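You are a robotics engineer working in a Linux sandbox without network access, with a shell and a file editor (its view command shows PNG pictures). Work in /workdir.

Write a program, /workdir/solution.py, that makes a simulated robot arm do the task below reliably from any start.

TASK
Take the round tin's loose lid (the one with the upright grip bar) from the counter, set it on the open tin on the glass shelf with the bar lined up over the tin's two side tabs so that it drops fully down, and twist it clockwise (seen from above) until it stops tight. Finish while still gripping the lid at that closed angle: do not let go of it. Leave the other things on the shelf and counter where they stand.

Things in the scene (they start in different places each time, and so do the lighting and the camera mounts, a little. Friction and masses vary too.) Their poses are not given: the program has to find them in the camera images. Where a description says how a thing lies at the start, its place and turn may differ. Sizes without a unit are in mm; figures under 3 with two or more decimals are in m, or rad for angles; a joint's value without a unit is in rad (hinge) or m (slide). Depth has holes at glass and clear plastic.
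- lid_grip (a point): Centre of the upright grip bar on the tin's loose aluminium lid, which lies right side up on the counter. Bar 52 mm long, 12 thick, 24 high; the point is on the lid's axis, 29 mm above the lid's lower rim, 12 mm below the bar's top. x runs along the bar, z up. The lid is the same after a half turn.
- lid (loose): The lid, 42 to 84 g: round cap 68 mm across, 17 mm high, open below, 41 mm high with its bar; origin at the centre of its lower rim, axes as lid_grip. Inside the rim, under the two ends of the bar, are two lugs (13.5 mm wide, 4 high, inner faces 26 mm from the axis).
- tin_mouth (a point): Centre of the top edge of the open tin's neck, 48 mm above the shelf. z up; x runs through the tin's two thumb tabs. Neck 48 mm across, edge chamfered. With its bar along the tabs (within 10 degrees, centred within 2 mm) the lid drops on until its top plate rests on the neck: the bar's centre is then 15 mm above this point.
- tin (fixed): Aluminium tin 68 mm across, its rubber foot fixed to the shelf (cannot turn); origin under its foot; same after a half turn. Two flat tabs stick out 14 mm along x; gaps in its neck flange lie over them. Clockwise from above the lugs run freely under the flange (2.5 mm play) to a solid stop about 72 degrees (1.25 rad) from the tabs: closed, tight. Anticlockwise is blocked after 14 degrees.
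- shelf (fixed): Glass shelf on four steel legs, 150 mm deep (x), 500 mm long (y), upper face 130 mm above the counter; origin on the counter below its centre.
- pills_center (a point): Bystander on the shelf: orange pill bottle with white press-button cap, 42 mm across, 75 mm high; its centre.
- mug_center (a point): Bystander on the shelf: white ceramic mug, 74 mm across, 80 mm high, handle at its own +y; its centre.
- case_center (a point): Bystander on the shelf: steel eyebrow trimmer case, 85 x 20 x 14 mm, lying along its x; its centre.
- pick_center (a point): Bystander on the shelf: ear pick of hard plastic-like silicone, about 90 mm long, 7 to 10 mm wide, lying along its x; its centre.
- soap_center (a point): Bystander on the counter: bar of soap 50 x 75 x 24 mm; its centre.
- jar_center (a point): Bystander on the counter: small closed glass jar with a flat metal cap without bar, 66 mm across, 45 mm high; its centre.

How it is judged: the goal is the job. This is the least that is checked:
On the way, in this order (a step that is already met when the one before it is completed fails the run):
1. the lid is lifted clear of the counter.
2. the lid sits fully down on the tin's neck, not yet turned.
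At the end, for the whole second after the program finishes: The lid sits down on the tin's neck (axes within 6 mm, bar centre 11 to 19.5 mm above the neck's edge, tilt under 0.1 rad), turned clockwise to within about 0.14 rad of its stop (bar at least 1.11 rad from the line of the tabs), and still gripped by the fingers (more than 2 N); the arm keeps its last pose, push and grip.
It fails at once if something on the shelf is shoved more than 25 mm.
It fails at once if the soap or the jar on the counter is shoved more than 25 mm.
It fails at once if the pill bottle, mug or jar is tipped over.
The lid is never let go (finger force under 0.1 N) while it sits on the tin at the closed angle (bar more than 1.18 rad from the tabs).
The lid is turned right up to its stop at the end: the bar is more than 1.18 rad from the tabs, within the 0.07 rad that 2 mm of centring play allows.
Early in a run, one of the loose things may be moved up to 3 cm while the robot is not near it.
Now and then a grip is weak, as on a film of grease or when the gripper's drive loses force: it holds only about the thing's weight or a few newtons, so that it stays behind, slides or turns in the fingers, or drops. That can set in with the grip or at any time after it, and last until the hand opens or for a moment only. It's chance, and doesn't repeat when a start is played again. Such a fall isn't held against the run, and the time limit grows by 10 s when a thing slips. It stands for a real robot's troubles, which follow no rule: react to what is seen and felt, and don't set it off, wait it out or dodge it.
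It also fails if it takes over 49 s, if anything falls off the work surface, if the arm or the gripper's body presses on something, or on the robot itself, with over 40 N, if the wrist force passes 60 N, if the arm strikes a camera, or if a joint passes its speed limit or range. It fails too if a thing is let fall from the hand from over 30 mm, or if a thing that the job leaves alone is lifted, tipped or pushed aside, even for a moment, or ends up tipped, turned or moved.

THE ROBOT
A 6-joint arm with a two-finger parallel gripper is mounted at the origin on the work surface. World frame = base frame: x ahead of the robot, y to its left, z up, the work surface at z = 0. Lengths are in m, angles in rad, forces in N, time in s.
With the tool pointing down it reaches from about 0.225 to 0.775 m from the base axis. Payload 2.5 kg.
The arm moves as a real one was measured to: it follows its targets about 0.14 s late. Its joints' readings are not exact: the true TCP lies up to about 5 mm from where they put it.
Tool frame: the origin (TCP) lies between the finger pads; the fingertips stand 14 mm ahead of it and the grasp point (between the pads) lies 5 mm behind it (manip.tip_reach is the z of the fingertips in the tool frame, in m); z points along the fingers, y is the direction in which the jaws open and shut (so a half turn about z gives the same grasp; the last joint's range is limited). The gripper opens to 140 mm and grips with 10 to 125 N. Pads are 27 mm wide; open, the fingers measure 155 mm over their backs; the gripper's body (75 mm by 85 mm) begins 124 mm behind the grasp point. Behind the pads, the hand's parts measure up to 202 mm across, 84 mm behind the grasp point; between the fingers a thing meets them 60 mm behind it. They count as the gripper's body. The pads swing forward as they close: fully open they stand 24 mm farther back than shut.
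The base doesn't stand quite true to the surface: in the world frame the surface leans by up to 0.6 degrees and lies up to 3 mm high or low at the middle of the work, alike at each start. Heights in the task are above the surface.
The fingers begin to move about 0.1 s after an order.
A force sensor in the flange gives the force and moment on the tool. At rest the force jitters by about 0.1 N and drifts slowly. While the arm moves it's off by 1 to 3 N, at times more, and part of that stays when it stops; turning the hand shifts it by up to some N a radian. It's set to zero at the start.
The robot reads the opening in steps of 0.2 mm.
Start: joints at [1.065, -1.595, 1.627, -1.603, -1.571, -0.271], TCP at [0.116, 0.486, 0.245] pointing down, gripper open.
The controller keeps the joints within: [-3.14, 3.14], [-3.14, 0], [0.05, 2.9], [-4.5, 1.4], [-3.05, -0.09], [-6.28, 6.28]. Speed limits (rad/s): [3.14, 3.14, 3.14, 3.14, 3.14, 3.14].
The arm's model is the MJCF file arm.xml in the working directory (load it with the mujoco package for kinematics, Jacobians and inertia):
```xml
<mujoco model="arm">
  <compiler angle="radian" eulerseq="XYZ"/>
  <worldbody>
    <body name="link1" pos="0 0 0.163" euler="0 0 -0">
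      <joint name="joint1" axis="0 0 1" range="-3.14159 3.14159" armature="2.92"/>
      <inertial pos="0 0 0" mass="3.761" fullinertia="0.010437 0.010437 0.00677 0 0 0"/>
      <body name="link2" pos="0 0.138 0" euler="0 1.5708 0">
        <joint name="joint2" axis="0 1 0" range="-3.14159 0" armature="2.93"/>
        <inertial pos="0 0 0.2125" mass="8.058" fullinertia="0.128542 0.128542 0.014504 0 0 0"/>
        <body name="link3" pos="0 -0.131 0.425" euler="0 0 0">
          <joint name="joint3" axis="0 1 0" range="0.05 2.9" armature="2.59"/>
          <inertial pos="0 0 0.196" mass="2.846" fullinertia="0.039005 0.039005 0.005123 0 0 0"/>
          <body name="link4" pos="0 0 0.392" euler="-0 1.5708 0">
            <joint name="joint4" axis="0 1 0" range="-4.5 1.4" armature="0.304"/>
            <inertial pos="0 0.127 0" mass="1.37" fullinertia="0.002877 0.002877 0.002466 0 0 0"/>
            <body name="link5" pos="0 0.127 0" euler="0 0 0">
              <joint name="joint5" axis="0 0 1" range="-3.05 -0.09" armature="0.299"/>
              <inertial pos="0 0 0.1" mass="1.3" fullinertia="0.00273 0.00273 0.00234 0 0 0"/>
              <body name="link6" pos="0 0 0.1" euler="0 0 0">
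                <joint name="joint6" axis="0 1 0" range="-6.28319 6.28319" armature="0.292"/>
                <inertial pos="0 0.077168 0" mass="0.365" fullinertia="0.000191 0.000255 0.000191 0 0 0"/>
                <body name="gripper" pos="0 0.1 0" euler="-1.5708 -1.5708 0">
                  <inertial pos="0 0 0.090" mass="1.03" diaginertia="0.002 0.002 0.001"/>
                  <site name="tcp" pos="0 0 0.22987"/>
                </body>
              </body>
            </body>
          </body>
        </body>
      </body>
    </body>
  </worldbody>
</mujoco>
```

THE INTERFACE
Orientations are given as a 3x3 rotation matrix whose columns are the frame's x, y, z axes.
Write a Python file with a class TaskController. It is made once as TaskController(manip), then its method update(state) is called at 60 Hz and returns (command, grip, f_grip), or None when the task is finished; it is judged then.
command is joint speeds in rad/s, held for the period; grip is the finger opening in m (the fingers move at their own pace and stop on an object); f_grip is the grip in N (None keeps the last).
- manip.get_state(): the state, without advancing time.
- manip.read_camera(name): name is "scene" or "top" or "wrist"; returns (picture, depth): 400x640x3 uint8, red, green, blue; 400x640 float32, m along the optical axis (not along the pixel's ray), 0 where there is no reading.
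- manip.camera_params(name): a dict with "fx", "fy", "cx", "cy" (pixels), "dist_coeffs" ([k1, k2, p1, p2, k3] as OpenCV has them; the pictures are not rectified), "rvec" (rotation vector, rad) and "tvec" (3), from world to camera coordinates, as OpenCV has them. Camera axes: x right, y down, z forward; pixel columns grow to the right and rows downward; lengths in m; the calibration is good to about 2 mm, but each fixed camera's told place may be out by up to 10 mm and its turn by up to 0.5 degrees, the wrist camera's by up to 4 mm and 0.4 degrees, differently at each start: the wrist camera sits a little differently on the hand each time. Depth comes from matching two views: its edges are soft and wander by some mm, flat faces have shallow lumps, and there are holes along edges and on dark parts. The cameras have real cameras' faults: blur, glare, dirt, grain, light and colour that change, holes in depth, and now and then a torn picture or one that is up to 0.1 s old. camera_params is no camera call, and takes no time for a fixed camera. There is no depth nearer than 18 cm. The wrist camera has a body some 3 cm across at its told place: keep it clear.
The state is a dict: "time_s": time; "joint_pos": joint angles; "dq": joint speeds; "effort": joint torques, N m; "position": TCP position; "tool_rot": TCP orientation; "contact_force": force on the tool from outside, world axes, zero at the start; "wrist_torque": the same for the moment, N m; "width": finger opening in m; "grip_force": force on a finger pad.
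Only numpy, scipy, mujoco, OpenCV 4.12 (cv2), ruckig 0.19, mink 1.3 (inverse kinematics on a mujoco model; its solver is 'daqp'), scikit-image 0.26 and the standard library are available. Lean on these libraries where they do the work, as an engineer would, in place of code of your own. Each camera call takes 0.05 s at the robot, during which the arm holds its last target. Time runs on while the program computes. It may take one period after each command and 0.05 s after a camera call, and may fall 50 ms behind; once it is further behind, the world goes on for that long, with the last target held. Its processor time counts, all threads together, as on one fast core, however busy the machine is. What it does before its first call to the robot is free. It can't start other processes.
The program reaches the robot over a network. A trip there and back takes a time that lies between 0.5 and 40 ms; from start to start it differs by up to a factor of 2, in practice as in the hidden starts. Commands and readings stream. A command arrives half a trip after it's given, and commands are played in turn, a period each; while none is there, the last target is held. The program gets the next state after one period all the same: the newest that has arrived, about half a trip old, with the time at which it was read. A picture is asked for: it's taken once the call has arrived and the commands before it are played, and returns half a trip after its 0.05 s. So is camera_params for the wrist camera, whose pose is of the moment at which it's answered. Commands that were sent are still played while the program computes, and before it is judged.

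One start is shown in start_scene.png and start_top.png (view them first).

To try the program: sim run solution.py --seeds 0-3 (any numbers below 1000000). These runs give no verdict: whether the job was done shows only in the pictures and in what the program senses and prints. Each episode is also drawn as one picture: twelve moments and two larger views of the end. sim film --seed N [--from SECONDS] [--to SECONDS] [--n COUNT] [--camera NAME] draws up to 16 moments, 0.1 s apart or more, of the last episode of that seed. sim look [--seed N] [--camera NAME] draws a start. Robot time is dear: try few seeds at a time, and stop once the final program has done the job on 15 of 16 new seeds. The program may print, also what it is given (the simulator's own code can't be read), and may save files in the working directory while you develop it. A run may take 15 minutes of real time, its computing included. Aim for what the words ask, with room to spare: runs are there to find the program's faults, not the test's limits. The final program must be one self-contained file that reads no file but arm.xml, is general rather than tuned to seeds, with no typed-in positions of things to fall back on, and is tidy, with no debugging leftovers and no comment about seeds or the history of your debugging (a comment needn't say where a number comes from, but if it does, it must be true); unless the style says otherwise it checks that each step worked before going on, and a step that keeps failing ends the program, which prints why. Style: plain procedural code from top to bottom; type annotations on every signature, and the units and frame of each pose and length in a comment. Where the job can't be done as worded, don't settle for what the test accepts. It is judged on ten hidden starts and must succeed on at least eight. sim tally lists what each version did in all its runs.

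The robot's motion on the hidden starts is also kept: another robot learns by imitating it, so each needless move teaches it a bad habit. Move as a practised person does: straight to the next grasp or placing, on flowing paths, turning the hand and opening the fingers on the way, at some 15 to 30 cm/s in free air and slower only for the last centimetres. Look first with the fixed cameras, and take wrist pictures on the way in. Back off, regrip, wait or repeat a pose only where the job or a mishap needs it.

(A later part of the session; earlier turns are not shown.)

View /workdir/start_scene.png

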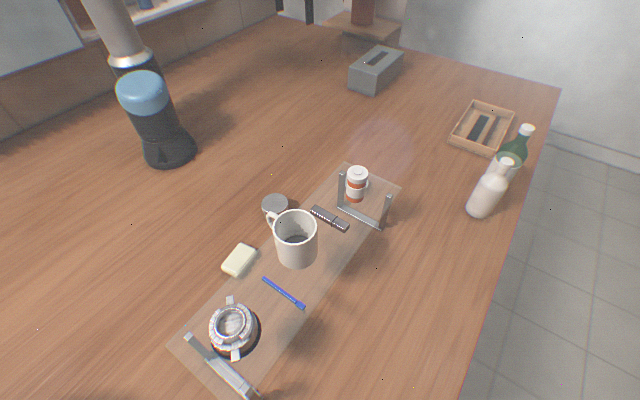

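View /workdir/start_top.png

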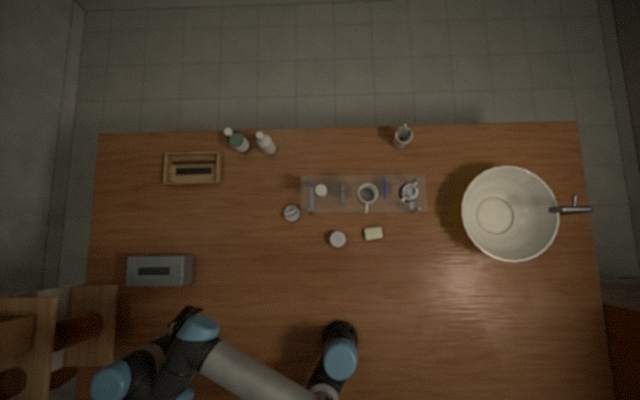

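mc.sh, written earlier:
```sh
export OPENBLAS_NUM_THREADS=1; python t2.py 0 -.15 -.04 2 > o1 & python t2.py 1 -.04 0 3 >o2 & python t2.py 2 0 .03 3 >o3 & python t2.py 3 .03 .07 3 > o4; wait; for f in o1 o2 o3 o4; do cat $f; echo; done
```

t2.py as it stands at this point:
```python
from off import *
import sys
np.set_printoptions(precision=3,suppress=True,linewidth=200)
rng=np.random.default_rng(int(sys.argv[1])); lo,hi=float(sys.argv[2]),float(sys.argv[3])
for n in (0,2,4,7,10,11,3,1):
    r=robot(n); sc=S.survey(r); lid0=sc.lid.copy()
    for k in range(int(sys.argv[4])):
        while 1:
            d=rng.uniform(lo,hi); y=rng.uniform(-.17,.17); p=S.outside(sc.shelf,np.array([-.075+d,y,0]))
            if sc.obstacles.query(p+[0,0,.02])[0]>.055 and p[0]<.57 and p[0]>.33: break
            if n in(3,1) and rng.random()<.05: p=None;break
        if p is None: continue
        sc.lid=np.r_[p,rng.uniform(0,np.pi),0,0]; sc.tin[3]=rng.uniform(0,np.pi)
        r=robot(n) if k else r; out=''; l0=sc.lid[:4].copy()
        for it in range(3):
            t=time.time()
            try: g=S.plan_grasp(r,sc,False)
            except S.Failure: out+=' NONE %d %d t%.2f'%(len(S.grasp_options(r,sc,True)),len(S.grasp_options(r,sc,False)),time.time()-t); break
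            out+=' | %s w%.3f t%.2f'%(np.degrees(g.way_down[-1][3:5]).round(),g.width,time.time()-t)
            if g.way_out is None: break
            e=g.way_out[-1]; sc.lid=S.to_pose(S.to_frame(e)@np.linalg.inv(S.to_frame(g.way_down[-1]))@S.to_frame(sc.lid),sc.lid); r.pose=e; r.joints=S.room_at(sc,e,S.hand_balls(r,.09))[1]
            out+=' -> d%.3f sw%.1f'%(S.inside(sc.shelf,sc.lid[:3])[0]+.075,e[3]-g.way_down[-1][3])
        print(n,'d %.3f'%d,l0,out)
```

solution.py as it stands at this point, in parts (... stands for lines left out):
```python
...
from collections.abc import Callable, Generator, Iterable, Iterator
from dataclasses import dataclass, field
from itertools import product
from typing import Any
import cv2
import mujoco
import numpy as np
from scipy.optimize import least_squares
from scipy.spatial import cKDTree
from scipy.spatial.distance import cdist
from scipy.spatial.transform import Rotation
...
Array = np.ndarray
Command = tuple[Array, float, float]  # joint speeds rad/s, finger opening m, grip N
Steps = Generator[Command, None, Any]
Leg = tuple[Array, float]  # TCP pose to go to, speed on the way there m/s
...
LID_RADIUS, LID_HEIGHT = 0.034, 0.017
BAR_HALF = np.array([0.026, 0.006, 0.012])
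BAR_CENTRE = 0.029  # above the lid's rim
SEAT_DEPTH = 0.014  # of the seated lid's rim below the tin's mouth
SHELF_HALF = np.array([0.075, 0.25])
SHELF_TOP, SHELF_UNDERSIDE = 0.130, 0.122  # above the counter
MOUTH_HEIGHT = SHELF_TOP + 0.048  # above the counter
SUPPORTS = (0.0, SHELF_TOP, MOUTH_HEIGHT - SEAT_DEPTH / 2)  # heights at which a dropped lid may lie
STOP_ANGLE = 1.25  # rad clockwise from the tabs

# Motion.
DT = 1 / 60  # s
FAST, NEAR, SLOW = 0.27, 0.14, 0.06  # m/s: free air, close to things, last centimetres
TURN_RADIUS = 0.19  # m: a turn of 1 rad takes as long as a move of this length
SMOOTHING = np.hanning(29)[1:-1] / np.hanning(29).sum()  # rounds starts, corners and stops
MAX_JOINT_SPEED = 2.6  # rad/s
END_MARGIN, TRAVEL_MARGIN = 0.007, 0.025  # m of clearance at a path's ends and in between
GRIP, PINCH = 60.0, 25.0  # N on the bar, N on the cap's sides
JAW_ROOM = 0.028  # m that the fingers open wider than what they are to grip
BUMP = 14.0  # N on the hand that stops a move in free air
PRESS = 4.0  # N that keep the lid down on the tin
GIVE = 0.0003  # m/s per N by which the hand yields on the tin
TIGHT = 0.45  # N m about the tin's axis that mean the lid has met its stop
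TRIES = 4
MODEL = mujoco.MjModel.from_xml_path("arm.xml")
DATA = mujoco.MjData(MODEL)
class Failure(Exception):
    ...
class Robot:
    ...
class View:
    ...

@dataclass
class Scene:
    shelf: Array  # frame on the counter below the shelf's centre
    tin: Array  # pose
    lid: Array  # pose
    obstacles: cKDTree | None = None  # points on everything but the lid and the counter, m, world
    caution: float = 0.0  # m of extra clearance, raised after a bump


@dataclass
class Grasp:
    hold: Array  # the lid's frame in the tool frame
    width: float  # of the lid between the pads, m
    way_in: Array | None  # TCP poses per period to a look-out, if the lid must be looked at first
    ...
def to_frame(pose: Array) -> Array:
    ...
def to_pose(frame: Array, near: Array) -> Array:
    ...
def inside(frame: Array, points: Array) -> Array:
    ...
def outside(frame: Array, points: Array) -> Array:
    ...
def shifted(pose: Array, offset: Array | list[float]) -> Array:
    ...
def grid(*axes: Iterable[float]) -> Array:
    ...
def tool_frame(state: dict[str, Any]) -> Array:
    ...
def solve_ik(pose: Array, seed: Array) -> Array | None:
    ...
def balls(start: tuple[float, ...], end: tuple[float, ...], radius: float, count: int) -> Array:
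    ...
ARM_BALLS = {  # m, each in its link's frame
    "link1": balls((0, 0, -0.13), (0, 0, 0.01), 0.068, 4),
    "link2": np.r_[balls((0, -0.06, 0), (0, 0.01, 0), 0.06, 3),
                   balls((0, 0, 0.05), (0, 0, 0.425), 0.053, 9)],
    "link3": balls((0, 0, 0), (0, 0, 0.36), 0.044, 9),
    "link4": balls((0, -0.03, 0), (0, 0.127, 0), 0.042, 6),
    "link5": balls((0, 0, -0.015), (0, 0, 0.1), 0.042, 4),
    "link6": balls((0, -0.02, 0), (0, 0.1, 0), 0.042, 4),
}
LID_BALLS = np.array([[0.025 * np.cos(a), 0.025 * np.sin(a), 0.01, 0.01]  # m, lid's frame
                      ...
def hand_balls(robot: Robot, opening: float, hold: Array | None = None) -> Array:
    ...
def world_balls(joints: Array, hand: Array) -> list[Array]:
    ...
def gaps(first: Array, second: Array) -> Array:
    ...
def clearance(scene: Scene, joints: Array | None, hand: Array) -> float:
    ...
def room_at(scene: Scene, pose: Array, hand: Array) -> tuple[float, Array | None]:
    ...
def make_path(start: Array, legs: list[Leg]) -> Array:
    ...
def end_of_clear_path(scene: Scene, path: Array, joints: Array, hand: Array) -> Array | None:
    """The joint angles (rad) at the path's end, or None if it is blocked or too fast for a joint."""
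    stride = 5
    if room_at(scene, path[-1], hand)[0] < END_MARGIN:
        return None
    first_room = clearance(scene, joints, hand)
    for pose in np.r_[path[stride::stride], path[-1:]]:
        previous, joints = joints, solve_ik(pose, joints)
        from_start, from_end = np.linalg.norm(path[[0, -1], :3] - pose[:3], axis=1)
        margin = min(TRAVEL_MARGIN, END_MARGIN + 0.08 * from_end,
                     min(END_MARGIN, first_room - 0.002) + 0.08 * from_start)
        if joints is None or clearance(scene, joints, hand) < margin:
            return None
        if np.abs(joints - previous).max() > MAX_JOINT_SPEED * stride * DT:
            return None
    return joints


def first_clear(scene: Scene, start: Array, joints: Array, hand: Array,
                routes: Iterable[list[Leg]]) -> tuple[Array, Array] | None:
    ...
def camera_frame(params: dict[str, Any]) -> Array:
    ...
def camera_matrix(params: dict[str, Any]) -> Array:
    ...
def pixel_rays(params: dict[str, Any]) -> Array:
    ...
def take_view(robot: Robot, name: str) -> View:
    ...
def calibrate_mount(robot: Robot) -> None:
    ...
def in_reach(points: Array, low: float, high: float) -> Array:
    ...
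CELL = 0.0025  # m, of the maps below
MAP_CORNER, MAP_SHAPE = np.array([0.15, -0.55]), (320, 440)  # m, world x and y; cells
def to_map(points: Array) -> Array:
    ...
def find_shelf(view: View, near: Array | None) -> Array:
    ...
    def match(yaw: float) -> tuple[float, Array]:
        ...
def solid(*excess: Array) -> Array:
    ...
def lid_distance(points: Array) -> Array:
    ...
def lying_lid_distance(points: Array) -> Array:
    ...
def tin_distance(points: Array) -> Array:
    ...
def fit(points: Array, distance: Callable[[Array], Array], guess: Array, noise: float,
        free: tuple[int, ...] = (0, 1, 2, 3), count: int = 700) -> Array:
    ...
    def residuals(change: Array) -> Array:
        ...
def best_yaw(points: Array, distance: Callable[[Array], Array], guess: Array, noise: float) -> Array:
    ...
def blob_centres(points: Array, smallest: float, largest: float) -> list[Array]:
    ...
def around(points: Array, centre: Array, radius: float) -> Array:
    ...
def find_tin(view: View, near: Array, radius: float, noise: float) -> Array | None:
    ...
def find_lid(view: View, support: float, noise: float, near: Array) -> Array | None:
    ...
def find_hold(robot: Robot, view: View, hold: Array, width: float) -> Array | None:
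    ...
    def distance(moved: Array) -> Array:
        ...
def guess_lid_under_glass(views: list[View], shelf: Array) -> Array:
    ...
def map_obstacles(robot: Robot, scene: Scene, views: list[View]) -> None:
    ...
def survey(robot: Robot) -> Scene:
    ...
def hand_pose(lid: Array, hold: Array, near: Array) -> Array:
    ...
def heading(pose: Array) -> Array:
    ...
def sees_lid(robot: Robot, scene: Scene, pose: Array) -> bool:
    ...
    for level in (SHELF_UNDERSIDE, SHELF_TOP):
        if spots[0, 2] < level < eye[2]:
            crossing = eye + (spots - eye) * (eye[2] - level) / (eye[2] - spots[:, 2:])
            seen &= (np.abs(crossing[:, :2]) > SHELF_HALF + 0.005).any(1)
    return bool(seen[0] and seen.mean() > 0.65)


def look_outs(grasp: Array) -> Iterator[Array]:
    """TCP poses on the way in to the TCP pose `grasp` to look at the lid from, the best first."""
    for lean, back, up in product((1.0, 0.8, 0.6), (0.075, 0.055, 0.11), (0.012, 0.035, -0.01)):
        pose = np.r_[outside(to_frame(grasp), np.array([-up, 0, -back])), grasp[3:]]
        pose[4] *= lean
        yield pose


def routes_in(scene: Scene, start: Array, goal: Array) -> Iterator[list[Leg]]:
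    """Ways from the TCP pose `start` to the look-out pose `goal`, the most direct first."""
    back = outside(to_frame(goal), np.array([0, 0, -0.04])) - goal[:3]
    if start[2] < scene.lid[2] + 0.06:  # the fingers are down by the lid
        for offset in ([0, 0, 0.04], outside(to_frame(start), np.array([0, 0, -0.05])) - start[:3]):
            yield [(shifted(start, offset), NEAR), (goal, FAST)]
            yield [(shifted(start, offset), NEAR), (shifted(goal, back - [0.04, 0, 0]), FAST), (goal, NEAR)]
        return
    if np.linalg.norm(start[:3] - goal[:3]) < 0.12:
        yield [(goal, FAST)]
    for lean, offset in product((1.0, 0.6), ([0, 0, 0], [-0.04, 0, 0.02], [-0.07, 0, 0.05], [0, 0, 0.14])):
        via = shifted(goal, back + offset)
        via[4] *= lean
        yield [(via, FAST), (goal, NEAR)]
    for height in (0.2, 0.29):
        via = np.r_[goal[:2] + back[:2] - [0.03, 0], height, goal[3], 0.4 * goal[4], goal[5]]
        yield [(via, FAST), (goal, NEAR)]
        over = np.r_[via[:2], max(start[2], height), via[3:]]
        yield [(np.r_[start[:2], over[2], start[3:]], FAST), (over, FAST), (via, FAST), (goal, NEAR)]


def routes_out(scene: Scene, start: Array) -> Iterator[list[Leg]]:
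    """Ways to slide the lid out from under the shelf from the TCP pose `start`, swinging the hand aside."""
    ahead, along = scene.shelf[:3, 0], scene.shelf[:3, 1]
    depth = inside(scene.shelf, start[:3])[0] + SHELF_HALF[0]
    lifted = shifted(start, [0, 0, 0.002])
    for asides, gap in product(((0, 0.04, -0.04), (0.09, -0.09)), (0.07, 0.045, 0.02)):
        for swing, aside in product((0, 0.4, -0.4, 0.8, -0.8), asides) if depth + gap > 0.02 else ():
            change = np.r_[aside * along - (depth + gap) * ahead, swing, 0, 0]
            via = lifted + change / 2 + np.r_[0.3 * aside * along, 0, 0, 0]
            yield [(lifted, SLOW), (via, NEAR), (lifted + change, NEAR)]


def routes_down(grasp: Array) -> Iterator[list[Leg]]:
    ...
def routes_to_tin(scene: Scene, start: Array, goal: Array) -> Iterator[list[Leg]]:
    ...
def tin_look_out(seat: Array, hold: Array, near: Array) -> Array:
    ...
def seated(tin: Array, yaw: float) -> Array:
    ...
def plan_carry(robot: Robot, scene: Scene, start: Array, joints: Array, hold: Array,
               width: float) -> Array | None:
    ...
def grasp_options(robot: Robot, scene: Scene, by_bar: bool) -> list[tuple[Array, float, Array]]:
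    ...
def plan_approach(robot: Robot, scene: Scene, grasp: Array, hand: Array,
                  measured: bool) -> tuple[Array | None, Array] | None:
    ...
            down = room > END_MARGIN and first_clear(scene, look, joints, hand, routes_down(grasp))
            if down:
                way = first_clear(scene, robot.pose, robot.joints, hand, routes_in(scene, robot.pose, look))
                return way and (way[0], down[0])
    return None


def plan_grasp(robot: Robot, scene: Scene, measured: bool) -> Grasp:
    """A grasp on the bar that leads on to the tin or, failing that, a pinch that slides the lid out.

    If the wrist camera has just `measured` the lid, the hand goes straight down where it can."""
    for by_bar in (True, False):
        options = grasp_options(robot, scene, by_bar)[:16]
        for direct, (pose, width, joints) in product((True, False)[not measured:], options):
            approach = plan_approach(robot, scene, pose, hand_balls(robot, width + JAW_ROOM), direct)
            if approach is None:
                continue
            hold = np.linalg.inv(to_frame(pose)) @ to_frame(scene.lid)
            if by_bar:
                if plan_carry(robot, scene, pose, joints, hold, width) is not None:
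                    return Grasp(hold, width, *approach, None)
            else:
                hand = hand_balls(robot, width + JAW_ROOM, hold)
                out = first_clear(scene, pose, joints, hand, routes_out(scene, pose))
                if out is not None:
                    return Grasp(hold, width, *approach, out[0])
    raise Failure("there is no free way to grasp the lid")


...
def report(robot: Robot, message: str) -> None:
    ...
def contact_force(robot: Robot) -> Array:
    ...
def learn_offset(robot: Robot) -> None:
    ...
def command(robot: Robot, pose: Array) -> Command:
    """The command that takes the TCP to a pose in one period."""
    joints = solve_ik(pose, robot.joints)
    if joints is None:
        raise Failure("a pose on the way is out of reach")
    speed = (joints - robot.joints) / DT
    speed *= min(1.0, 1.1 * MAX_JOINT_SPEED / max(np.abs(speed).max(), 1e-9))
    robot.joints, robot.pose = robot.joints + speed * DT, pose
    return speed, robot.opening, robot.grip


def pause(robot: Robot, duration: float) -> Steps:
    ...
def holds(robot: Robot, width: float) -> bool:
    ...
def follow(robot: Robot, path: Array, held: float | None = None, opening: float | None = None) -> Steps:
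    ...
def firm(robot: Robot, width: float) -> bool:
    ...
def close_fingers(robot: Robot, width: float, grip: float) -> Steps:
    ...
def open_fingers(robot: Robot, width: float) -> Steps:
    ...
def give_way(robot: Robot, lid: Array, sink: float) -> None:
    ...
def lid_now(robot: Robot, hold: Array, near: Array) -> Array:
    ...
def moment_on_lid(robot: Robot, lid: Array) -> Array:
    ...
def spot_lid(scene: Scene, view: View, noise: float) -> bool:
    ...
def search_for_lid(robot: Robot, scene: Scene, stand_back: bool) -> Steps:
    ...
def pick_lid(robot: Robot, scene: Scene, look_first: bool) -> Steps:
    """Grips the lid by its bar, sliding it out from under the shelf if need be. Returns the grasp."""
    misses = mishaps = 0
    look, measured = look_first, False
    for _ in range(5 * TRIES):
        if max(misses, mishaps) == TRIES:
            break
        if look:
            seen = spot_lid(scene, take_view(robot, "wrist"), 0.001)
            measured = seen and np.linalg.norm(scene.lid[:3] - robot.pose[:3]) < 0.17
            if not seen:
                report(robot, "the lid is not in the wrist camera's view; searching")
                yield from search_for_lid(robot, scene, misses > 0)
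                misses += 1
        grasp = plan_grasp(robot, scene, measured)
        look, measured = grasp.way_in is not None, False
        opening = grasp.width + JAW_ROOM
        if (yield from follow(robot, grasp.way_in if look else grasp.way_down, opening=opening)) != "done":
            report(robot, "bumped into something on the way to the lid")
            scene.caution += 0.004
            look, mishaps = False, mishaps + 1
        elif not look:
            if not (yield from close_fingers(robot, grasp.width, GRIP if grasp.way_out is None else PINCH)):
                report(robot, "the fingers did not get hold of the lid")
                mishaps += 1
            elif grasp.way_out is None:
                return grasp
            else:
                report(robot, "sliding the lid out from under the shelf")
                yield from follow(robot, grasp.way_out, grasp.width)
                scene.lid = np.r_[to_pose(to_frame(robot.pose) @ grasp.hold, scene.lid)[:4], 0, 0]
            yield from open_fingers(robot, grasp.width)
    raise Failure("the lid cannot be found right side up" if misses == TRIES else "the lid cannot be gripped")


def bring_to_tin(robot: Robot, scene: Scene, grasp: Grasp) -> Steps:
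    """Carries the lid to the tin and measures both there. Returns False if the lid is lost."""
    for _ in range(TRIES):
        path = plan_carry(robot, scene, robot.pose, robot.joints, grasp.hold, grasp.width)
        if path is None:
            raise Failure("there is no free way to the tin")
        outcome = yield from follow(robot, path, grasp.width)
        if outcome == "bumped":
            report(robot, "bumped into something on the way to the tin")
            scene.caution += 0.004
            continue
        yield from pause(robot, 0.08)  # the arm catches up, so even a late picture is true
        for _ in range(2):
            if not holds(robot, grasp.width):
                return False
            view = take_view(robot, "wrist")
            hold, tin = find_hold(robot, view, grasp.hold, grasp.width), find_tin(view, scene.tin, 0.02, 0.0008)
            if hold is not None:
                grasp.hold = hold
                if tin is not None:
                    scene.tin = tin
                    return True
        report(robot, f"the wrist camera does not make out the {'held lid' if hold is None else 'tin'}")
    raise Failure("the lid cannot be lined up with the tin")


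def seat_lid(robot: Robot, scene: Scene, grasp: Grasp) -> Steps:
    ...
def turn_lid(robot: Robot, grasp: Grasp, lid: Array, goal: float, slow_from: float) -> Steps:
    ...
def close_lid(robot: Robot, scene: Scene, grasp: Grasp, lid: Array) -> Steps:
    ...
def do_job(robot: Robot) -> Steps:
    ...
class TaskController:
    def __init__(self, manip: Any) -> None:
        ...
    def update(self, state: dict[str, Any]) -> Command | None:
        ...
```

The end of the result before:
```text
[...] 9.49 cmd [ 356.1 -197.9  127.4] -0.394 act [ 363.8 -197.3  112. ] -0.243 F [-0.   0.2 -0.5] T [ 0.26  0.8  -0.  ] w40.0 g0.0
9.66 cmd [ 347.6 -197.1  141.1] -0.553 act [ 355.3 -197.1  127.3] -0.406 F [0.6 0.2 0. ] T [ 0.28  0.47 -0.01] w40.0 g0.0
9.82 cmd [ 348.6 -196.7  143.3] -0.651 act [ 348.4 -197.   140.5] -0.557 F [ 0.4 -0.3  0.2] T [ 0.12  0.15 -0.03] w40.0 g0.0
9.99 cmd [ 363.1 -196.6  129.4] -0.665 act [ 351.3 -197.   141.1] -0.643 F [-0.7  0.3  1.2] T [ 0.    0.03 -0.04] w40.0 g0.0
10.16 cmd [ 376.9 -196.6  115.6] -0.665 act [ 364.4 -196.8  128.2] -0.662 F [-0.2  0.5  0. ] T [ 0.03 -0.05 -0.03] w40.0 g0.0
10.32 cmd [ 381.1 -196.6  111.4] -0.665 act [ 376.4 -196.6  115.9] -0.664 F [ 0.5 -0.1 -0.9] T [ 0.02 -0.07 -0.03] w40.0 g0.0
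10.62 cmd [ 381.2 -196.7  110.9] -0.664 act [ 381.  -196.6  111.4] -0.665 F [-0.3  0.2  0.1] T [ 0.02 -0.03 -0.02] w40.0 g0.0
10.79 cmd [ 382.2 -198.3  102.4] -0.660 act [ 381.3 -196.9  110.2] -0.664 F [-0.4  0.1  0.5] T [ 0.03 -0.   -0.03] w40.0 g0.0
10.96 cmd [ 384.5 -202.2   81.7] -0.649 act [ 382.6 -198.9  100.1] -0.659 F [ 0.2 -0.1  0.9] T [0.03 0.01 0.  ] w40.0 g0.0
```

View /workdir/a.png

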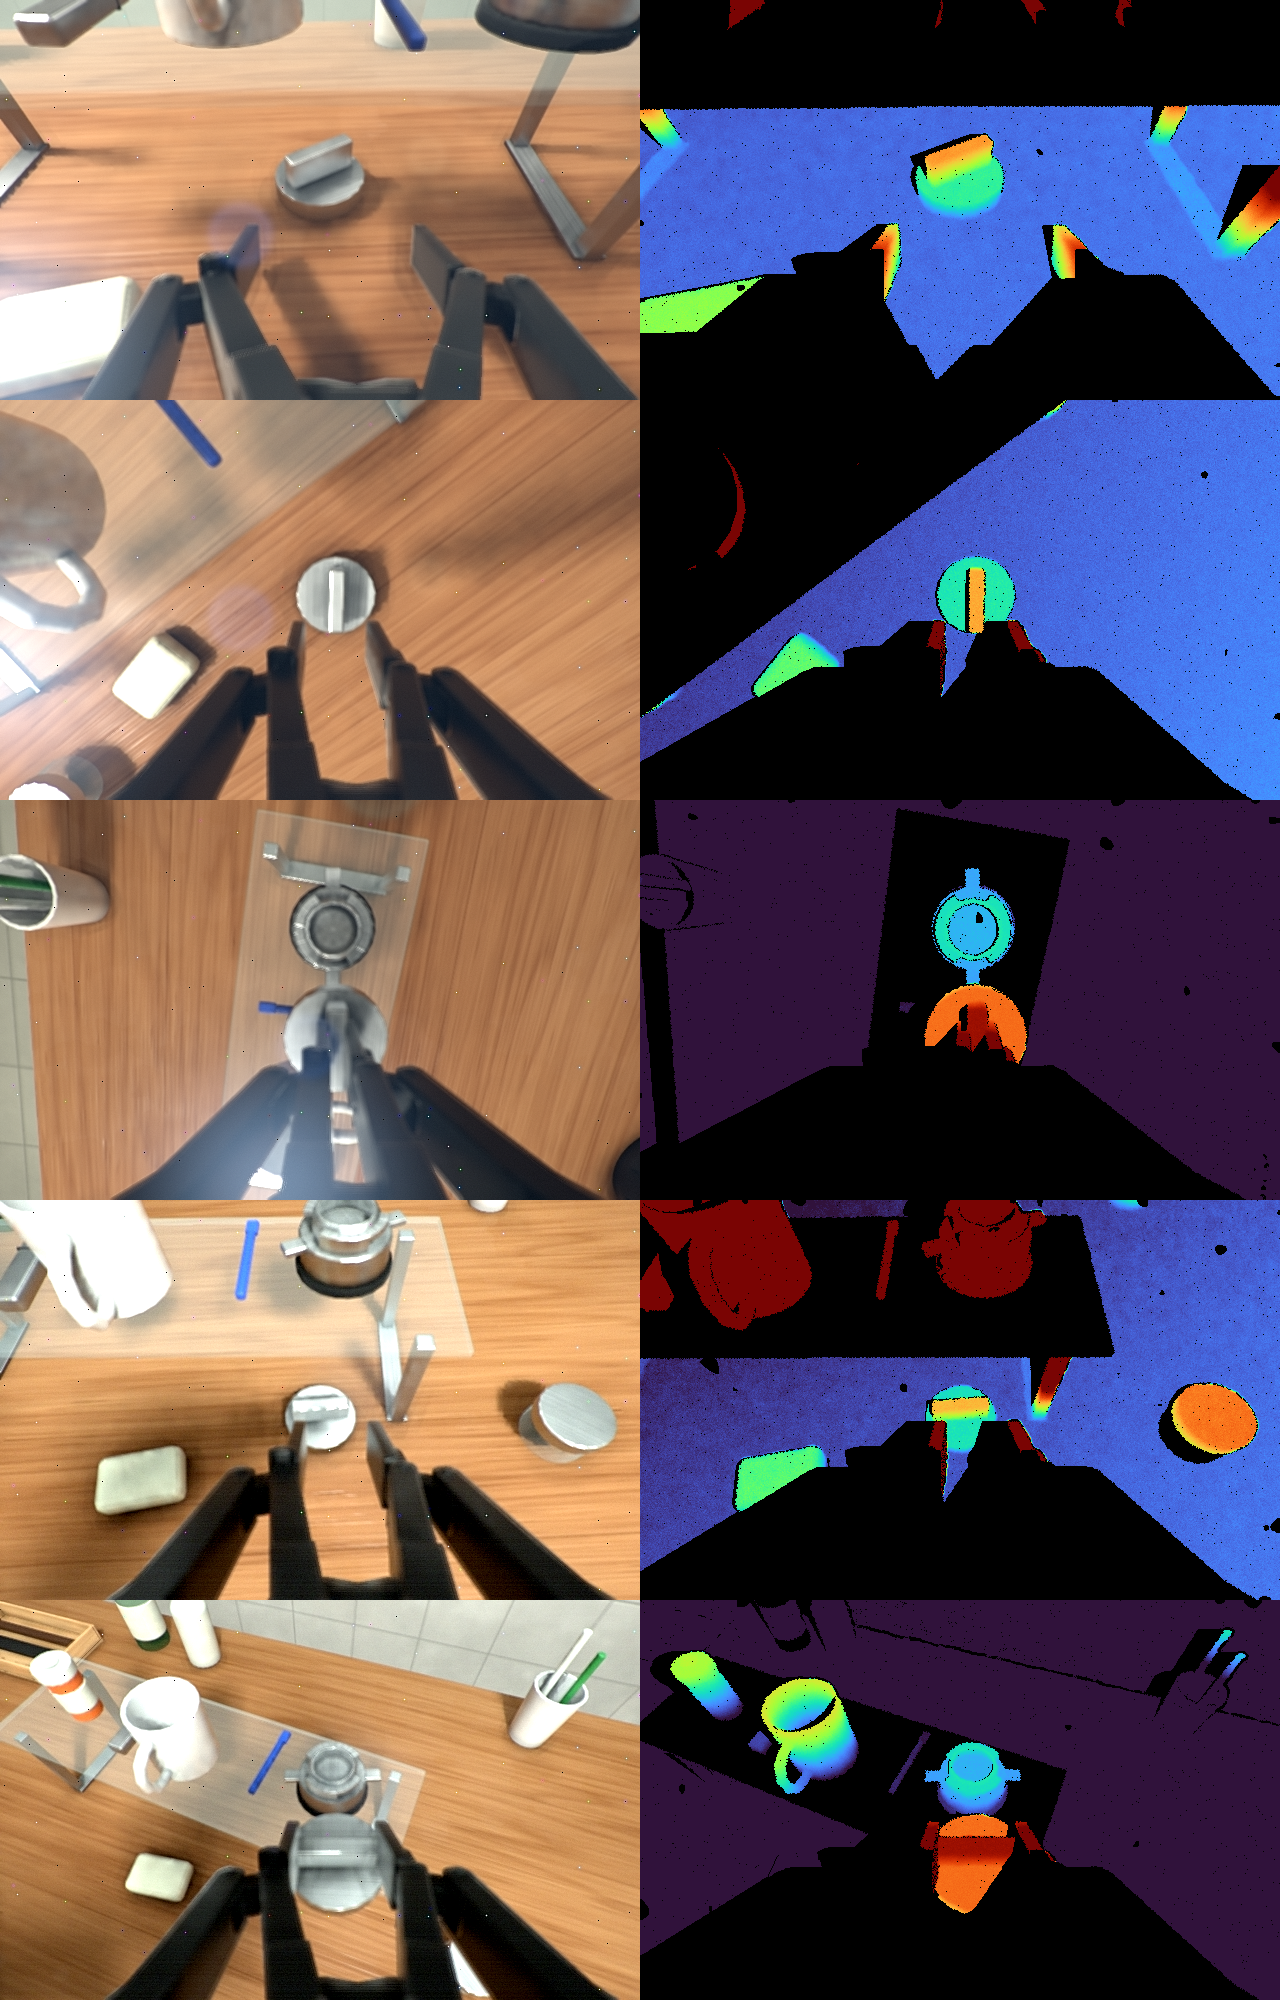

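```bash
cd /workdir; python - <<'E'
s=open('solution.py').read()
def rep(a,b):
    global s
    assert s.count(a)==1,(s.count(a),a); s=s.replace(a,b)
def block(a,b,new):
    global s
    i=s.index(a); j=s.index(b,i); s=s[:i]+new+s[j:]
rep("MAX_JOINT_SPEED = 2.6  # rad/s","PATH_JOINT_SPEED, MAX_JOINT_SPEED = 2.0, 2.7  # rad/s that a path may ask for, and the hard cap")
rep("> MAX_JOINT_SPEED * stride","> PATH_JOINT_SPEED * stride"); rep("1.1 * MAX_JOINT_SPEED","MAX_JOINT_SPEED")
block("def look_outs(","def routes_in(",'''def look_outs(grasp: Array) -> Iterator[Array]:
    """TCP poses on the way in to the TCP pose `grasp` to look at the lid from, the best first."""
    for lean, back, aside in product((1.0, 0.8, 0.6), (0.08, 0.06, 0.11), (0.022, 0.008, 0.04, -0.01)):
        pose = np.r_[outside(to_frame(grasp), np.array([-aside, 0, -back])), grasp[3:]]
        pose[2], pose[4] = max(pose[2], grasp[2] + 0.015), pose[4] * lean
        yield pose


''')
block("        for offset in ([0, 0, 0.04], outside","    if np.linalg.norm(start[:3] - goal",'''        for offset in ([0, 0, 0.04], outside(to_frame(start), np.array([0, 0, -0.05])) - start[:3]):
            clear = shifted(start, offset)
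            for away in (0, 0.015, 0.03, 0.06):
                yield [(clear, NEAR), (shifted((clear + goal) / 2, [-away, 0, 0]), FAST), (goal, FAST)]
        return
''')
rep('''        via = shifted(goal, back + offset)
        via[4] *= lean
        yield [(via, FAST), (goal, NEAR)]
''','''        via = shifted(goal, back + offset)
        via[4] *= lean
        yield [(via, FAST), (goal, NEAR)]
        halfway = (start + via) / 2  # upright for longer and farther from the base
        halfway[0], halfway[4] = halfway[0] + 0.03, start[4]
        yield [(halfway, FAST), (via, FAST), (goal, NEAR)]
''')
rep("change = np.r_[aside * along - (depth + gap) * ahead, swing, 0, 0]","change = np.r_[aside * along - (depth + gap) * ahead + [0, 0, 0.003], swing, 0, 0]")
open('solution.py','w').write(s)
t=open('t2.py').read()
t=t.replace("if sc.obstacles.query(p+[0,0,.02])[0]>.055","if sc.obstacles.query(p+[0,0,.02])[0]>.055 and sc.obstacles.query(p+[-.06,0,.02])[0]>.06")
t=t.replace("out+=' | %s w%.3f t%.2f'%(np.degrees(g.way_down[-1][3:5]).round(),g.width,time.time()-t)","out+=' | %s w%.3f t%.2f L%.2f'%(np.degrees(g.way_down[-1][3:5]).round(),g.width,time.time()-t,np.linalg.norm(np.diff(g.way_in[:,:3],axis=0),axis=1).sum()/np.linalg.norm(g.way_in[0,:3]-g.way_in[-1,:3]))")
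open('t2.py','w').write(t)
E
bash mc.sh | tail -n +12
```

```text
11 d -0.128 [0.353 0.278 0.    1.147]  | [66.  0.] w0.012 t0.09 L1.06
3 d -0.045 [ 0.49  -0.034  0.     1.336]  | [-13.   0.] w0.052 t0.10 L1.04
3 d -0.067 [ 0.468 -0.035  0.     1.663]  | [5. 0.] w0.052 t0.10 L1.04
1 d -0.104 [0.468 0.124 0.    2.234]  | [128.   0.] w0.012 t0.10 L1.04
1 d -0.137 [0.435 0.12  0.    2.914]  | [-13.   0.] w0.012 t0.10 L1.05

0 d -0.020 [0.47  0.214 0.    0.453]  | [ 26. -32.] w0.012 t0.07 L1.04
0 d -0.018 [ 0.452 -0.1    0.     2.367]  | [-44. -41.] w0.012 t0.13 L1.01
0 d -0.027 [0.459 0.159 0.    0.953]  | [ 55. -41.] w0.012 t0.09 L1.06
2 d -0.035 [ 0.435 -0.155  0.     0.639]  | [ 37. -22.] w0.012 t0.07 L1.04
2 d -0.010 [ 0.457 -0.198  0.     1.524]  | [ -3. -22.] w0.052 t0.06 L1.03
2 d -0.018 [ 0.449 -0.198  0.     0.505]  | [ 29. -32.] w0.012 t0.07 L1.04
4 d -0.019 [ 0.446 -0.023  0.     1.959]  | [ 22. -32.] w0.052 t0.07 L1.04
4 d -0.038 [0.435 0.118 0.    1.443]  | [ -7. -12.] w0.052 t0.09 L1.04
4 d -0.016 [0.452 0.026 0.    2.639]  | [-29. -32.] w0.012 t0.16 L1.02
7 d -0.008 [0.49  0.278 0.    0.473]  | [ 27. -41.] w0.012 t0.12 L1.03
7 d -0.013 [0.484 0.263 0.    2.598]  | [-31. -32.] w0.012 t0.05 L1.02
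7 d -0.016 [0.481 0.263 0.    2.167]  | [ 34. -41.] w0.052 t0.08 L1.04
10 d -0.037 [ 0.457 -0.087  0.     0.669]  | [ 38. -22.] w0.012 t0.06 L1.04
10 d -0.020 [0.479 0.013 0.    0.927]  | [143.  41.] w0.052 t0.21 L1.01
10 d -0.001 [ 0.491 -0.118  0.     0.928]  | [  9. -32.] w0.068 t0.61 L1.03 -> d-0.077 sw0.0 | [53.  0.] w0.012 t0.07 L1.02
11 d -0.031 [0.448 0.239 0.    1.225]  | [-20. -12.] w0.052 t0.06 L1.04
11 d -0.024 [0.456 0.272 0.    0.632]  | [ 36. -32.] w0.012 t0.06 L1.04
11 d -0.032 [0.448 0.261 0.    0.053]  | [  3. -12.] w0.012 t0.06 L1.04
3 d -0.016 [0.518 0.071 0.    1.98 ]  | [ 23. -32.] w0.052 t0.09 L1.03
3 d -0.025 [ 0.51  -0.041  0.     0.401]  | [ 23. -22.] w0.012 t0.09 L1.03
3 d -0.018 [ 0.518 -0.071  0.     2.487]  | [-38. -41.] w0.012 t0.09 L1.01
1 d -0.006 [0.567 0.128 0.    1.891]  | [ 18. -32.] w0.052 t0.09 L1.03
1 d -0.019 [0.556 0.087 0.    0.106]  | [  6. -22.] w0.012 t0.09 L1.03
1 d -0.034 [0.538 0.122 0.    0.868]  | [ 50. -32.] w0.012 t0.09 L1.04

0 d 0.018 [0.503 0.136 0.    0.59 ]  | [ -4. -32.] w0.068 t0.20 L1.02 -> d-0.077 sw0.0 | [34.  0.] w0.012 t0.05 L1.02
0 d 0.008 [0.492 0.113 0.    1.766]  | [ -4. -32.] w0.068 t0.68 L1.02 -> d-0.077 sw0.0 | [-79.   0.] w0.012 t0.06 L1.02
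0 d 0.013 [0.497 0.116 0.    1.328]  | [-14. -41.] w0.052 t0.06 L1.02
2 d 0.012 [ 0.478 -0.23   0.     1.087]  | [ -3. -32.] w0.068 t0.50 L1.02 -> d-0.077 sw0.0 | [62.  0.] w0.012 t0.08 L1.02
2 d 0.003 [ 0.468 -0.258  0.     0.634]  | [ -3. -32.] w0.068 t0.22 L1.02 -> d-0.077 sw0.0 | [36.  0.] w0.012 t0.06 L1.02
2 d 0.019 [ 0.489 -0.156  0.     1.623]  | [  3. -41.] w0.052 t0.09 L1.03
4 d 0.026 [0.497 0.084 0.    2.803]  | [ -3. -40.] w0.068 t0.19 L1.02 -> d-0.077 sw0.0 | [-19. -22.] w0.012 t0.16 L1.35
4 d 0.025 [0.497 0.104 0.    2.176]  | [ -3. -40.] w0.068 t0.31 L1.02 -> d-0.076 sw-0.4 | [12.  0.] w0.052 t0.41 L1.02
4 d 0.016 [0.483 0.009 0.    0.316]  | [ 18. -41.] w0.012 t0.08 L1.03
7 d 0.012 [0.51  0.281 0.    1.86 ]  | [ 17. -41.] w0.052 t0.06 L1.03
7 d 0.015 [0.513 0.268 0.    2.357]  | [ 34. -52.] w0.068 t0.34 L1.08 -> d-0.076 sw0.0 NONE 20 105 t1.51
7 d 0.027 [0.525 0.276 0.    0.187]  | [ 11. -41.] w0.012 t0.06 L1.02
10 d 0.017 [0.516 0.006 0.    0.201]  | [ 12. -41.] w0.012 t0.13 L1.03
10 d 0.014 [ 0.511 -0.028  0.     2.838]  | [-17. -41.] w0.012 t0.09 L1.02
10 d 0.029 [ 0.525 -0.047  0.     0.271]  | [ -3. -40.] w0.068 t0.30 L1.02 -> d-0.076 sw0.4 | [38.  0.] w0.012 t0.08 L1.02
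11 d 0.029 [ 0.493 -0.035  0.     2.773]  | [-51. -67.] w0.068 t0.47 L1.00 -> d-0.075 sw0.0 NONE 20 59 t2.67
11 d 0.021 [0.489 0.016 0.    1.724]  | [ -3. -40.] w0.068 t0.68 L1.02 -> d-0.076 sw-0.4 | [-104.    0.] w0.012 t0.07 L1.02
11 d 0.006 [0.474 0.039 0.    1.463]  | [ -6. -32.] w0.052 t0.08 L1.03
3 d 0.007 [0.542 0.015 0.    1.131]  | [-25. -41.] w0.052 t0.11 L1.01
3 d 0.003 [ 0.538 -0.043  0.     1.849]  | [ 16. -41.] w0.052 t0.08 L1.03
3 d 0.021 [0.555 0.1   0.    0.758]  | [ 13. -40.] w0.068 t0.28 L1.02 -> d-0.077 sw0.0 | [43.  0.] w0.012 t0.09 L1.07

0 d 0.062 [0.544 0.084 0.    0.296]  | [  8. -57.] w0.068 t0.69 L1.07 -> d-0.077 sw-0.4 NONE 14 69 t1.56
0 d 0.060 [0.549 0.211 0.    0.893]  | [ 20. -62.] w0.068 t0.35 L1.07 -> d-0.051 sw-0.8 | [-16. -32.] w0.068 t0.79 L1.54 -> d-0.077 sw0.0 | [5. 0.] w0.012 t0.07 L1.44
0 d 0.030 [0.52  0.218 0.    0.937]  NONE 0 3 t0.76
2 d 0.045 [ 0.509 -0.265  0.     2.075]  | [-15. -52.] w0.068 t0.30 L1.14 -> d-0.077 sw0.4 | [-38.  -0.] w0.012 t0.10 L1.18
2 d 0.059 [ 0.525 -0.222  0.     2.607]  | [ -3. -52.] w0.068 t0.25 L1.05 -> d-0.077 sw0.0 | [-31.  -0.] w0.012 t0.06 L1.02
2 d 0.065 [ 0.529 -0.262  0.     2.67 ]  | [-27. -62.] w0.068 t0.94 L1.07 -> d-0.072 sw-0.8 NONE 24 97 t1.77
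4 d 0.049 [ 0.515 -0.016  0.     2.194]  | [ -3. -46.] w0.068 t0.23 L1.02 -> d-0.075 sw-0.8 | [-10.   0.] w0.052 t0.35 L1.12
4 d 0.065 [0.533 0.027 0.    1.765]  | [-27. -62.] w0.068 t1.29 L1.05 -> d-0.076 sw0.0 NONE 23 65 t1.43
4 d 0.055 [0.522 0.001 0.    0.566]  | [ -3. -52.] w0.068 t0.35 L1.05 -> d-0.075 sw-0.8 | [-13.  12.] w0.012 t0.17 L1.20
7 d 0.054 [0.552 0.278 0.    2.473]  NONE 0 1 t0.55
7 d 0.052 [0.549 0.262 0.    1.768]  | [ 22. -57.] w0.068 t0.60 L1.06 -> d-0.076 sw0.0 NONE 24 102 t2.26
7 d 0.068 [0.564 0.234 0.    2.337]  | [ -2. -57.] w0.068 t0.30 L1.01 -> d-0.076 sw0.4 NONE 18 107 t1.90
10 d 0.049 [ 0.54  -0.141  0.     0.822]  | [ -3. -46.] w0.068 t0.36 L1.02 -> d-0.075 sw0.8 | [93.  0.] w0.012 t0.07 L1.02
10 d 0.043 [ 0.539 -0.047  0.     1.83 ]  | [ -3. -46.] w0.068 t0.36 L1.18 -> d-0.076 sw0.4 | [128.   0.] w0.012 t0.14 L1.01
10 d 0.048 [ 0.54  -0.125  0.     2.22 ]  | [ -3. -46.] w0.068 t0.31 L1.02 -> d-0.076 sw0.4 | [150.   0.] w0.012 t0.15 L1.01
11 d 0.043 [0.51  0.016 0.    2.927]  | [ -3. -46.] w0.068 t0.30 L1.02 -> d-0.075 sw-0.8 | [-58.   0.] w0.012 t0.09 L1.09
11 d 0.036 [0.505 0.045 0.    1.067]  | [ -3. -40.] w0.068 t0.35 L1.02 -> d-0.075 sw0.8 | [107.   0.] w0.012 t0.09 L1.02
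11 d 0.051 [0.532 0.267 0.    0.396]  | [ 21. -62.] w0.068 t0.83 L1.06 -> d-0.050 sw0.4 NONE 16 107 t2.57
3 d 0.032 [ 0.567 -0.003  0.     0.546]  | [  0. -40.] w0.068 t0.35 L1.02 -> d-0.077 sw0.0 | [-149.    0.] w0.012 t0.29 L1.01
3 d 0.033 [ 0.568 -0.062  0.     2.662]  | [  0. -40.] w0.068 t0.35 L1.02 -> d-0.077 sw0.0 | [-27.   0.] w0.012 t0.10 L1.02
```

```bash
cd /workdir; python - <<'E'
s=open('solution.py').read()
def rep(a,b):
    global s
    assert s.count(a)==1,(s.count(a),a); s=s.replace(a,b)
def block(a,b,new):
    global s
    i=s.index(a); j=s.index(b,i); s=s[:i]+new+s[j:]
block("        for offset in ([0, 0, 0.04], outside","    if np.linalg.norm(start[:3] - goal",'''        along = outside(to_frame(start), np.array([0, 0, -0.05])) - start[:3]
        for offset, lean in (([0, 0, 0.04], 0.65), ([0, 0, 0.04], 1.0), (along, 1.0), ([0, 0, 0.04], 0.35)):
            clear = shifted(start, offset)
            clear[4] *= lean
            for away in (0, 0.02, 0.05):
                yield [(clear, 0.7 * FAST), (shifted((clear + goal) / 2, [-away, 0, 0]), FAST), (goal, FAST)]
        return
''')
block("def plan_grasp(","# ------",'''def plan_slide(robot: Robot, scene: Scene, start: Array, joints: Array, hold: Array) -> Array | None:
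    """A path from the TCP pose `start` that slides the lid to where the hand can rise off it."""
    opening = 2 * LID_RADIUS + JAW_ROOM
    bare, laden = hand_balls(robot, opening), hand_balls(robot, opening, hold)
    for legs in routes_out(scene, start):
        found = first_clear(scene, start, joints, laden, [legs])
        if found is not None:
            end = legs[-1][0]
            risen = np.r_[end[:2], end[2] + 0.06, end[3], 0.4 * end[4], end[5]]
            if first_clear(scene, end, found[1], bare, [[(risen, NEAR)]]):
                return found[0]
    return None


def plan_grasp(robot: Robot, scene: Scene, measured: bool) -> Grasp:
    """A grasp on the bar that leads on to the tin or, failing that, a pinch that slides the lid out.

    If the wrist camera has just `measured` the lid, the hand goes straight down where it can."""
    for squeeze, by_bar in product((0.0, 0.004), (True, False)):  # less clearance is the last resort
        scene.caution = 0.004 * scene.bumps - squeeze
        options = grasp_options(robot, scene, by_bar)[:14]
        for direct, (pose, width, joints) in product((True, False) if measured else (False,), options):
            approach = plan_approach(robot, scene, pose, hand_balls(robot, width + JAW_ROOM), direct)
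            if approach is not None:
                hold = np.linalg.inv(to_frame(pose)) @ to_frame(scene.lid)
                onward = (plan_carry(robot, scene, pose, joints, hold, width) if by_bar
                          else plan_slide(robot, scene, pose, joints, hold))
                if onward is not None:
                    return Grasp(hold, width, *approach, None if by_bar else onward)
    raise Failure("there is no free way to grasp the lid")


''')
rep("    caution: float = 0.0  # m of extra clearance, raised after a bump\n","    bumps: int = 0  # unforeseen contacts so far\n    caution: float = 0.0  # m of extra clearance that plans keep\n")
rep("""            scene.caution += 0.004
            look,""","""            scene.bumps += 1
            look,""")
rep("""            scene.caution += 0.004
            continue""","""            scene.bumps += 1
            continue""")
block("        path = plan_carry(robot, scene, robot.pose","        outcome = yield",'''        for scene.caution in (0.004 * scene.bumps, 0.0, -0.005):
            path = plan_carry(robot, scene, robot.pose, robot.joints, grasp.hold, grasp.width)
            if path is not None:
                break
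        else:
            raise Failure("there is no free way to the tin")
''')
s=s.replace("        for scene.caution in (0.004 * scene.bumps, 0.0, -0.005):\n","        for caution in (0.004 * scene.bumps, 0.0, -0.005):  # m\n            scene.caution = caution\n")
open('solution.py','w').write(s)
E
bash mc.sh | tail -n 43
```

```text
0 d 0.018 [0.503 0.136 0.    0.59 ]  | [ -4. -32.] w0.068 t0.20 L1.02 -> d-0.077 sw0.0 | [34.  0.] w0.012 t0.08 L1.02
0 d 0.008 [0.492 0.113 0.    1.766]  | [ -4. -32.] w0.068 t0.69 L1.02 -> d-0.077 sw0.0 | [-79.   0.] w0.012 t0.06 L1.02
0 d 0.013 [0.497 0.116 0.    1.328]  | [-14. -41.] w0.052 t0.09 L1.02
2 d 0.012 [ 0.478 -0.23   0.     1.087]  | [ -3. -32.] w0.068 t0.70 L1.02 -> d-0.077 sw0.0 | [62.  0.] w0.012 t0.07 L1.02
2 d 0.003 [ 0.468 -0.258  0.     0.634]  | [ -3. -32.] w0.068 t0.21 L1.02 -> d-0.077 sw0.0 | [36.  0.] w0.012 t0.06 L1.02
2 d 0.019 [ 0.489 -0.156  0.     1.623]  | [  3. -41.] w0.052 t0.07 L1.03
4 d 0.026 [0.497 0.084 0.    2.803]  | [ -3. -40.] w0.068 t0.34 L1.02 -> d-0.076 sw-0.4 | [-42. -32.] w0.012 t0.42 L1.27
4 d 0.025 [0.497 0.104 0.    2.176]  | [ -3. -40.] w0.068 t0.22 L1.02 -> d-0.076 sw-0.4 | [12.  0.] w0.052 t0.38 L1.08
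4 d 0.016 [0.483 0.009 0.    0.316]  | [ 18. -41.] w0.012 t0.08 L1.03
7 d 0.012 [0.51  0.281 0.    1.86 ]  | [ 17. -41.] w0.052 t0.06 L1.03
7 d 0.015 [0.513 0.268 0.    2.357]  | [ 34. -52.] w0.068 t0.42 L1.08 -> d-0.074 sw0.4 | [-22.  -0.] w0.012 t0.10 L1.02
7 d 0.027 [0.525 0.276 0.    0.187]  | [ 11. -41.] w0.012 t0.06 L1.02
10 d 0.017 [0.516 0.006 0.    0.201]  | [ 12. -41.] w0.012 t0.08 L1.03
10 d 0.014 [ 0.511 -0.028  0.     2.838]  | [-17. -41.] w0.012 t0.05 L1.02
10 d 0.029 [ 0.525 -0.047  0.     0.271]  | [ -3. -40.] w0.068 t0.23 L1.02 -> d-0.076 sw0.4 | [38.  0.] w0.012 t0.06 L1.02
11 d 0.029 [ 0.493 -0.035  0.     2.773]  | [-51. -67.] w0.068 t0.52 L1.00 -> d-0.075 sw0.0 | [-21.   0.] w0.012 t0.10 L1.02
11 d 0.021 [0.489 0.016 0.    1.724]  | [ -3. -40.] w0.068 t0.48 L1.02 -> d-0.075 sw0.8 | [-35.  -0.] w0.012 t0.08 L1.45
11 d 0.006 [0.474 0.039 0.    1.463]  | [ -6. -32.] w0.052 t0.07 L1.03
3 d 0.007 [0.542 0.015 0.    1.131]  | [-25. -41.] w0.052 t0.10 L1.01
3 d 0.003 [ 0.538 -0.043  0.     1.849]  | [ 16. -41.] w0.052 t0.09 L1.03
3 d 0.021 [0.555 0.1   0.    0.758]  | [ 13. -40.] w0.068 t0.21 L1.02 -> d-0.077 sw0.0 | [-137.   12.] w0.012 t0.29 L1.00

0 d 0.062 [0.544 0.084 0.    0.296]  | [  8. -57.] w0.068 t0.80 L1.07 -> d-0.076 sw-0.8 | [-29.   0.] w0.012 t0.08 L1.02
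0 d 0.060 [0.549 0.211 0.    0.893]  | [ 20. -62.] w0.068 t0.51 L1.07 -> d-0.051 sw-0.8 | [-16. -40.] w0.068 t1.74 L1.18 -> d-0.077 sw0.0 | [-175.    0.] w0.012 t0.30 L1.01
0 d 0.030 [0.52  0.218 0.    0.937]  NONE 0 5 t2.32
2 d 0.045 [ 0.509 -0.265  0.     2.075]  | [-15. -52.] w0.068 t0.39 L1.14 -> d-0.077 sw0.4 | [-38.  -0.] w0.012 t0.07 L1.02
2 d 0.059 [ 0.525 -0.222  0.     2.607]  | [ -3. -52.] w0.068 t0.31 L1.05 -> d-0.077 sw0.0 | [-31.  -0.] w0.012 t0.05 L1.02
2 d 0.065 [ 0.529 -0.262  0.     2.67 ]  | [-15. -52.] w0.068 t4.11 L1.01 -> d-0.077 sw0.4 | [-4. -0.] w0.012 t0.05 L1.02
4 d 0.049 [ 0.515 -0.016  0.     2.194]  | [ -3. -46.] w0.068 t0.24 L1.02 -> d-0.075 sw-0.8 | [-10.   0.] w0.052 t0.33 L1.12
4 d 0.065 [0.533 0.027 0.    1.765]  | [-27. -62.] w0.068 t1.34 L1.05 -> d-0.075 sw-0.4 | [-102.    0.] w0.012 t0.11 L1.02
4 d 0.055 [0.522 0.001 0.    0.566]  | [ -3. -52.] w0.068 t0.45 L1.05 -> d-0.075 sw-0.8 | [-13.  12.] w0.012 t0.25 L1.20
7 d 0.054 [0.552 0.278 0.    2.473]  | [ 22. -52.] w0.068 t0.80 L1.04 -> d-0.075 sw0.4 | [-15.  -0.] w0.012 t0.08 L1.02
7 d 0.052 [0.549 0.262 0.    1.768]  | [ 22. -57.] w0.068 t0.60 L1.06 -> d-0.076 sw-0.8 | [55.  0.] w0.012 t0.05 L1.02
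7 d 0.068 [0.564 0.234 0.    2.337]  | [ 10. -62.] w0.068 t0.48 L1.05 -> d-0.074 sw0.8 NONE 10 107 t2.09
10 d 0.049 [ 0.54  -0.141  0.     0.822]  | [ -3. -46.] w0.068 t0.21 L1.02 -> d-0.075 sw0.8 | [93.  0.] w0.012 t0.05 L1.02
10 d 0.043 [ 0.539 -0.047  0.     1.83 ]  | [ -3. -46.] w0.068 t0.25 L1.18 -> d-0.076 sw0.4 | [-52.   0.] w0.012 t0.06 L1.10
10 d 0.048 [ 0.54  -0.125  0.     2.22 ]  | [ -3. -46.] w0.068 t0.21 L1.02 -> d-0.076 sw0.4 | [-30.   0.] w0.012 t0.05 L1.02
11 d 0.043 [0.51  0.016 0.    2.927]  | [ -3. -46.] w0.068 t0.21 L1.02 -> d-0.075 sw-0.8 | [-58.   0.] w0.012 t0.07 L1.09
11 d 0.036 [0.505 0.045 0.    1.067]  | [ -3. -40.] w0.068 t0.20 L1.02 -> d-0.075 sw0.8 | [107.   0.] w0.012 t0.05 L1.02
11 d 0.051 [0.532 0.267 0.    0.396]  | [  9. -57.] w0.068 t0.87 L1.05 -> d-0.074 sw0.8 | [69.  0.] w0.012 t0.07 L1.02
3 d 0.032 [ 0.567 -0.003  0.     0.546]  | [  0. -40.] w0.068 t0.30 L1.02 -> d-0.077 sw0.0 | [-149.    0.] w0.012 t0.28 L1.01
3 d 0.033 [ 0.568 -0.062  0.     2.662]  | [  0. -40.] w0.068 t0.33 L1.02 -> d-0.077 sw0.0 | [-27.   0.] w0.012 t0.09 L1.02
```

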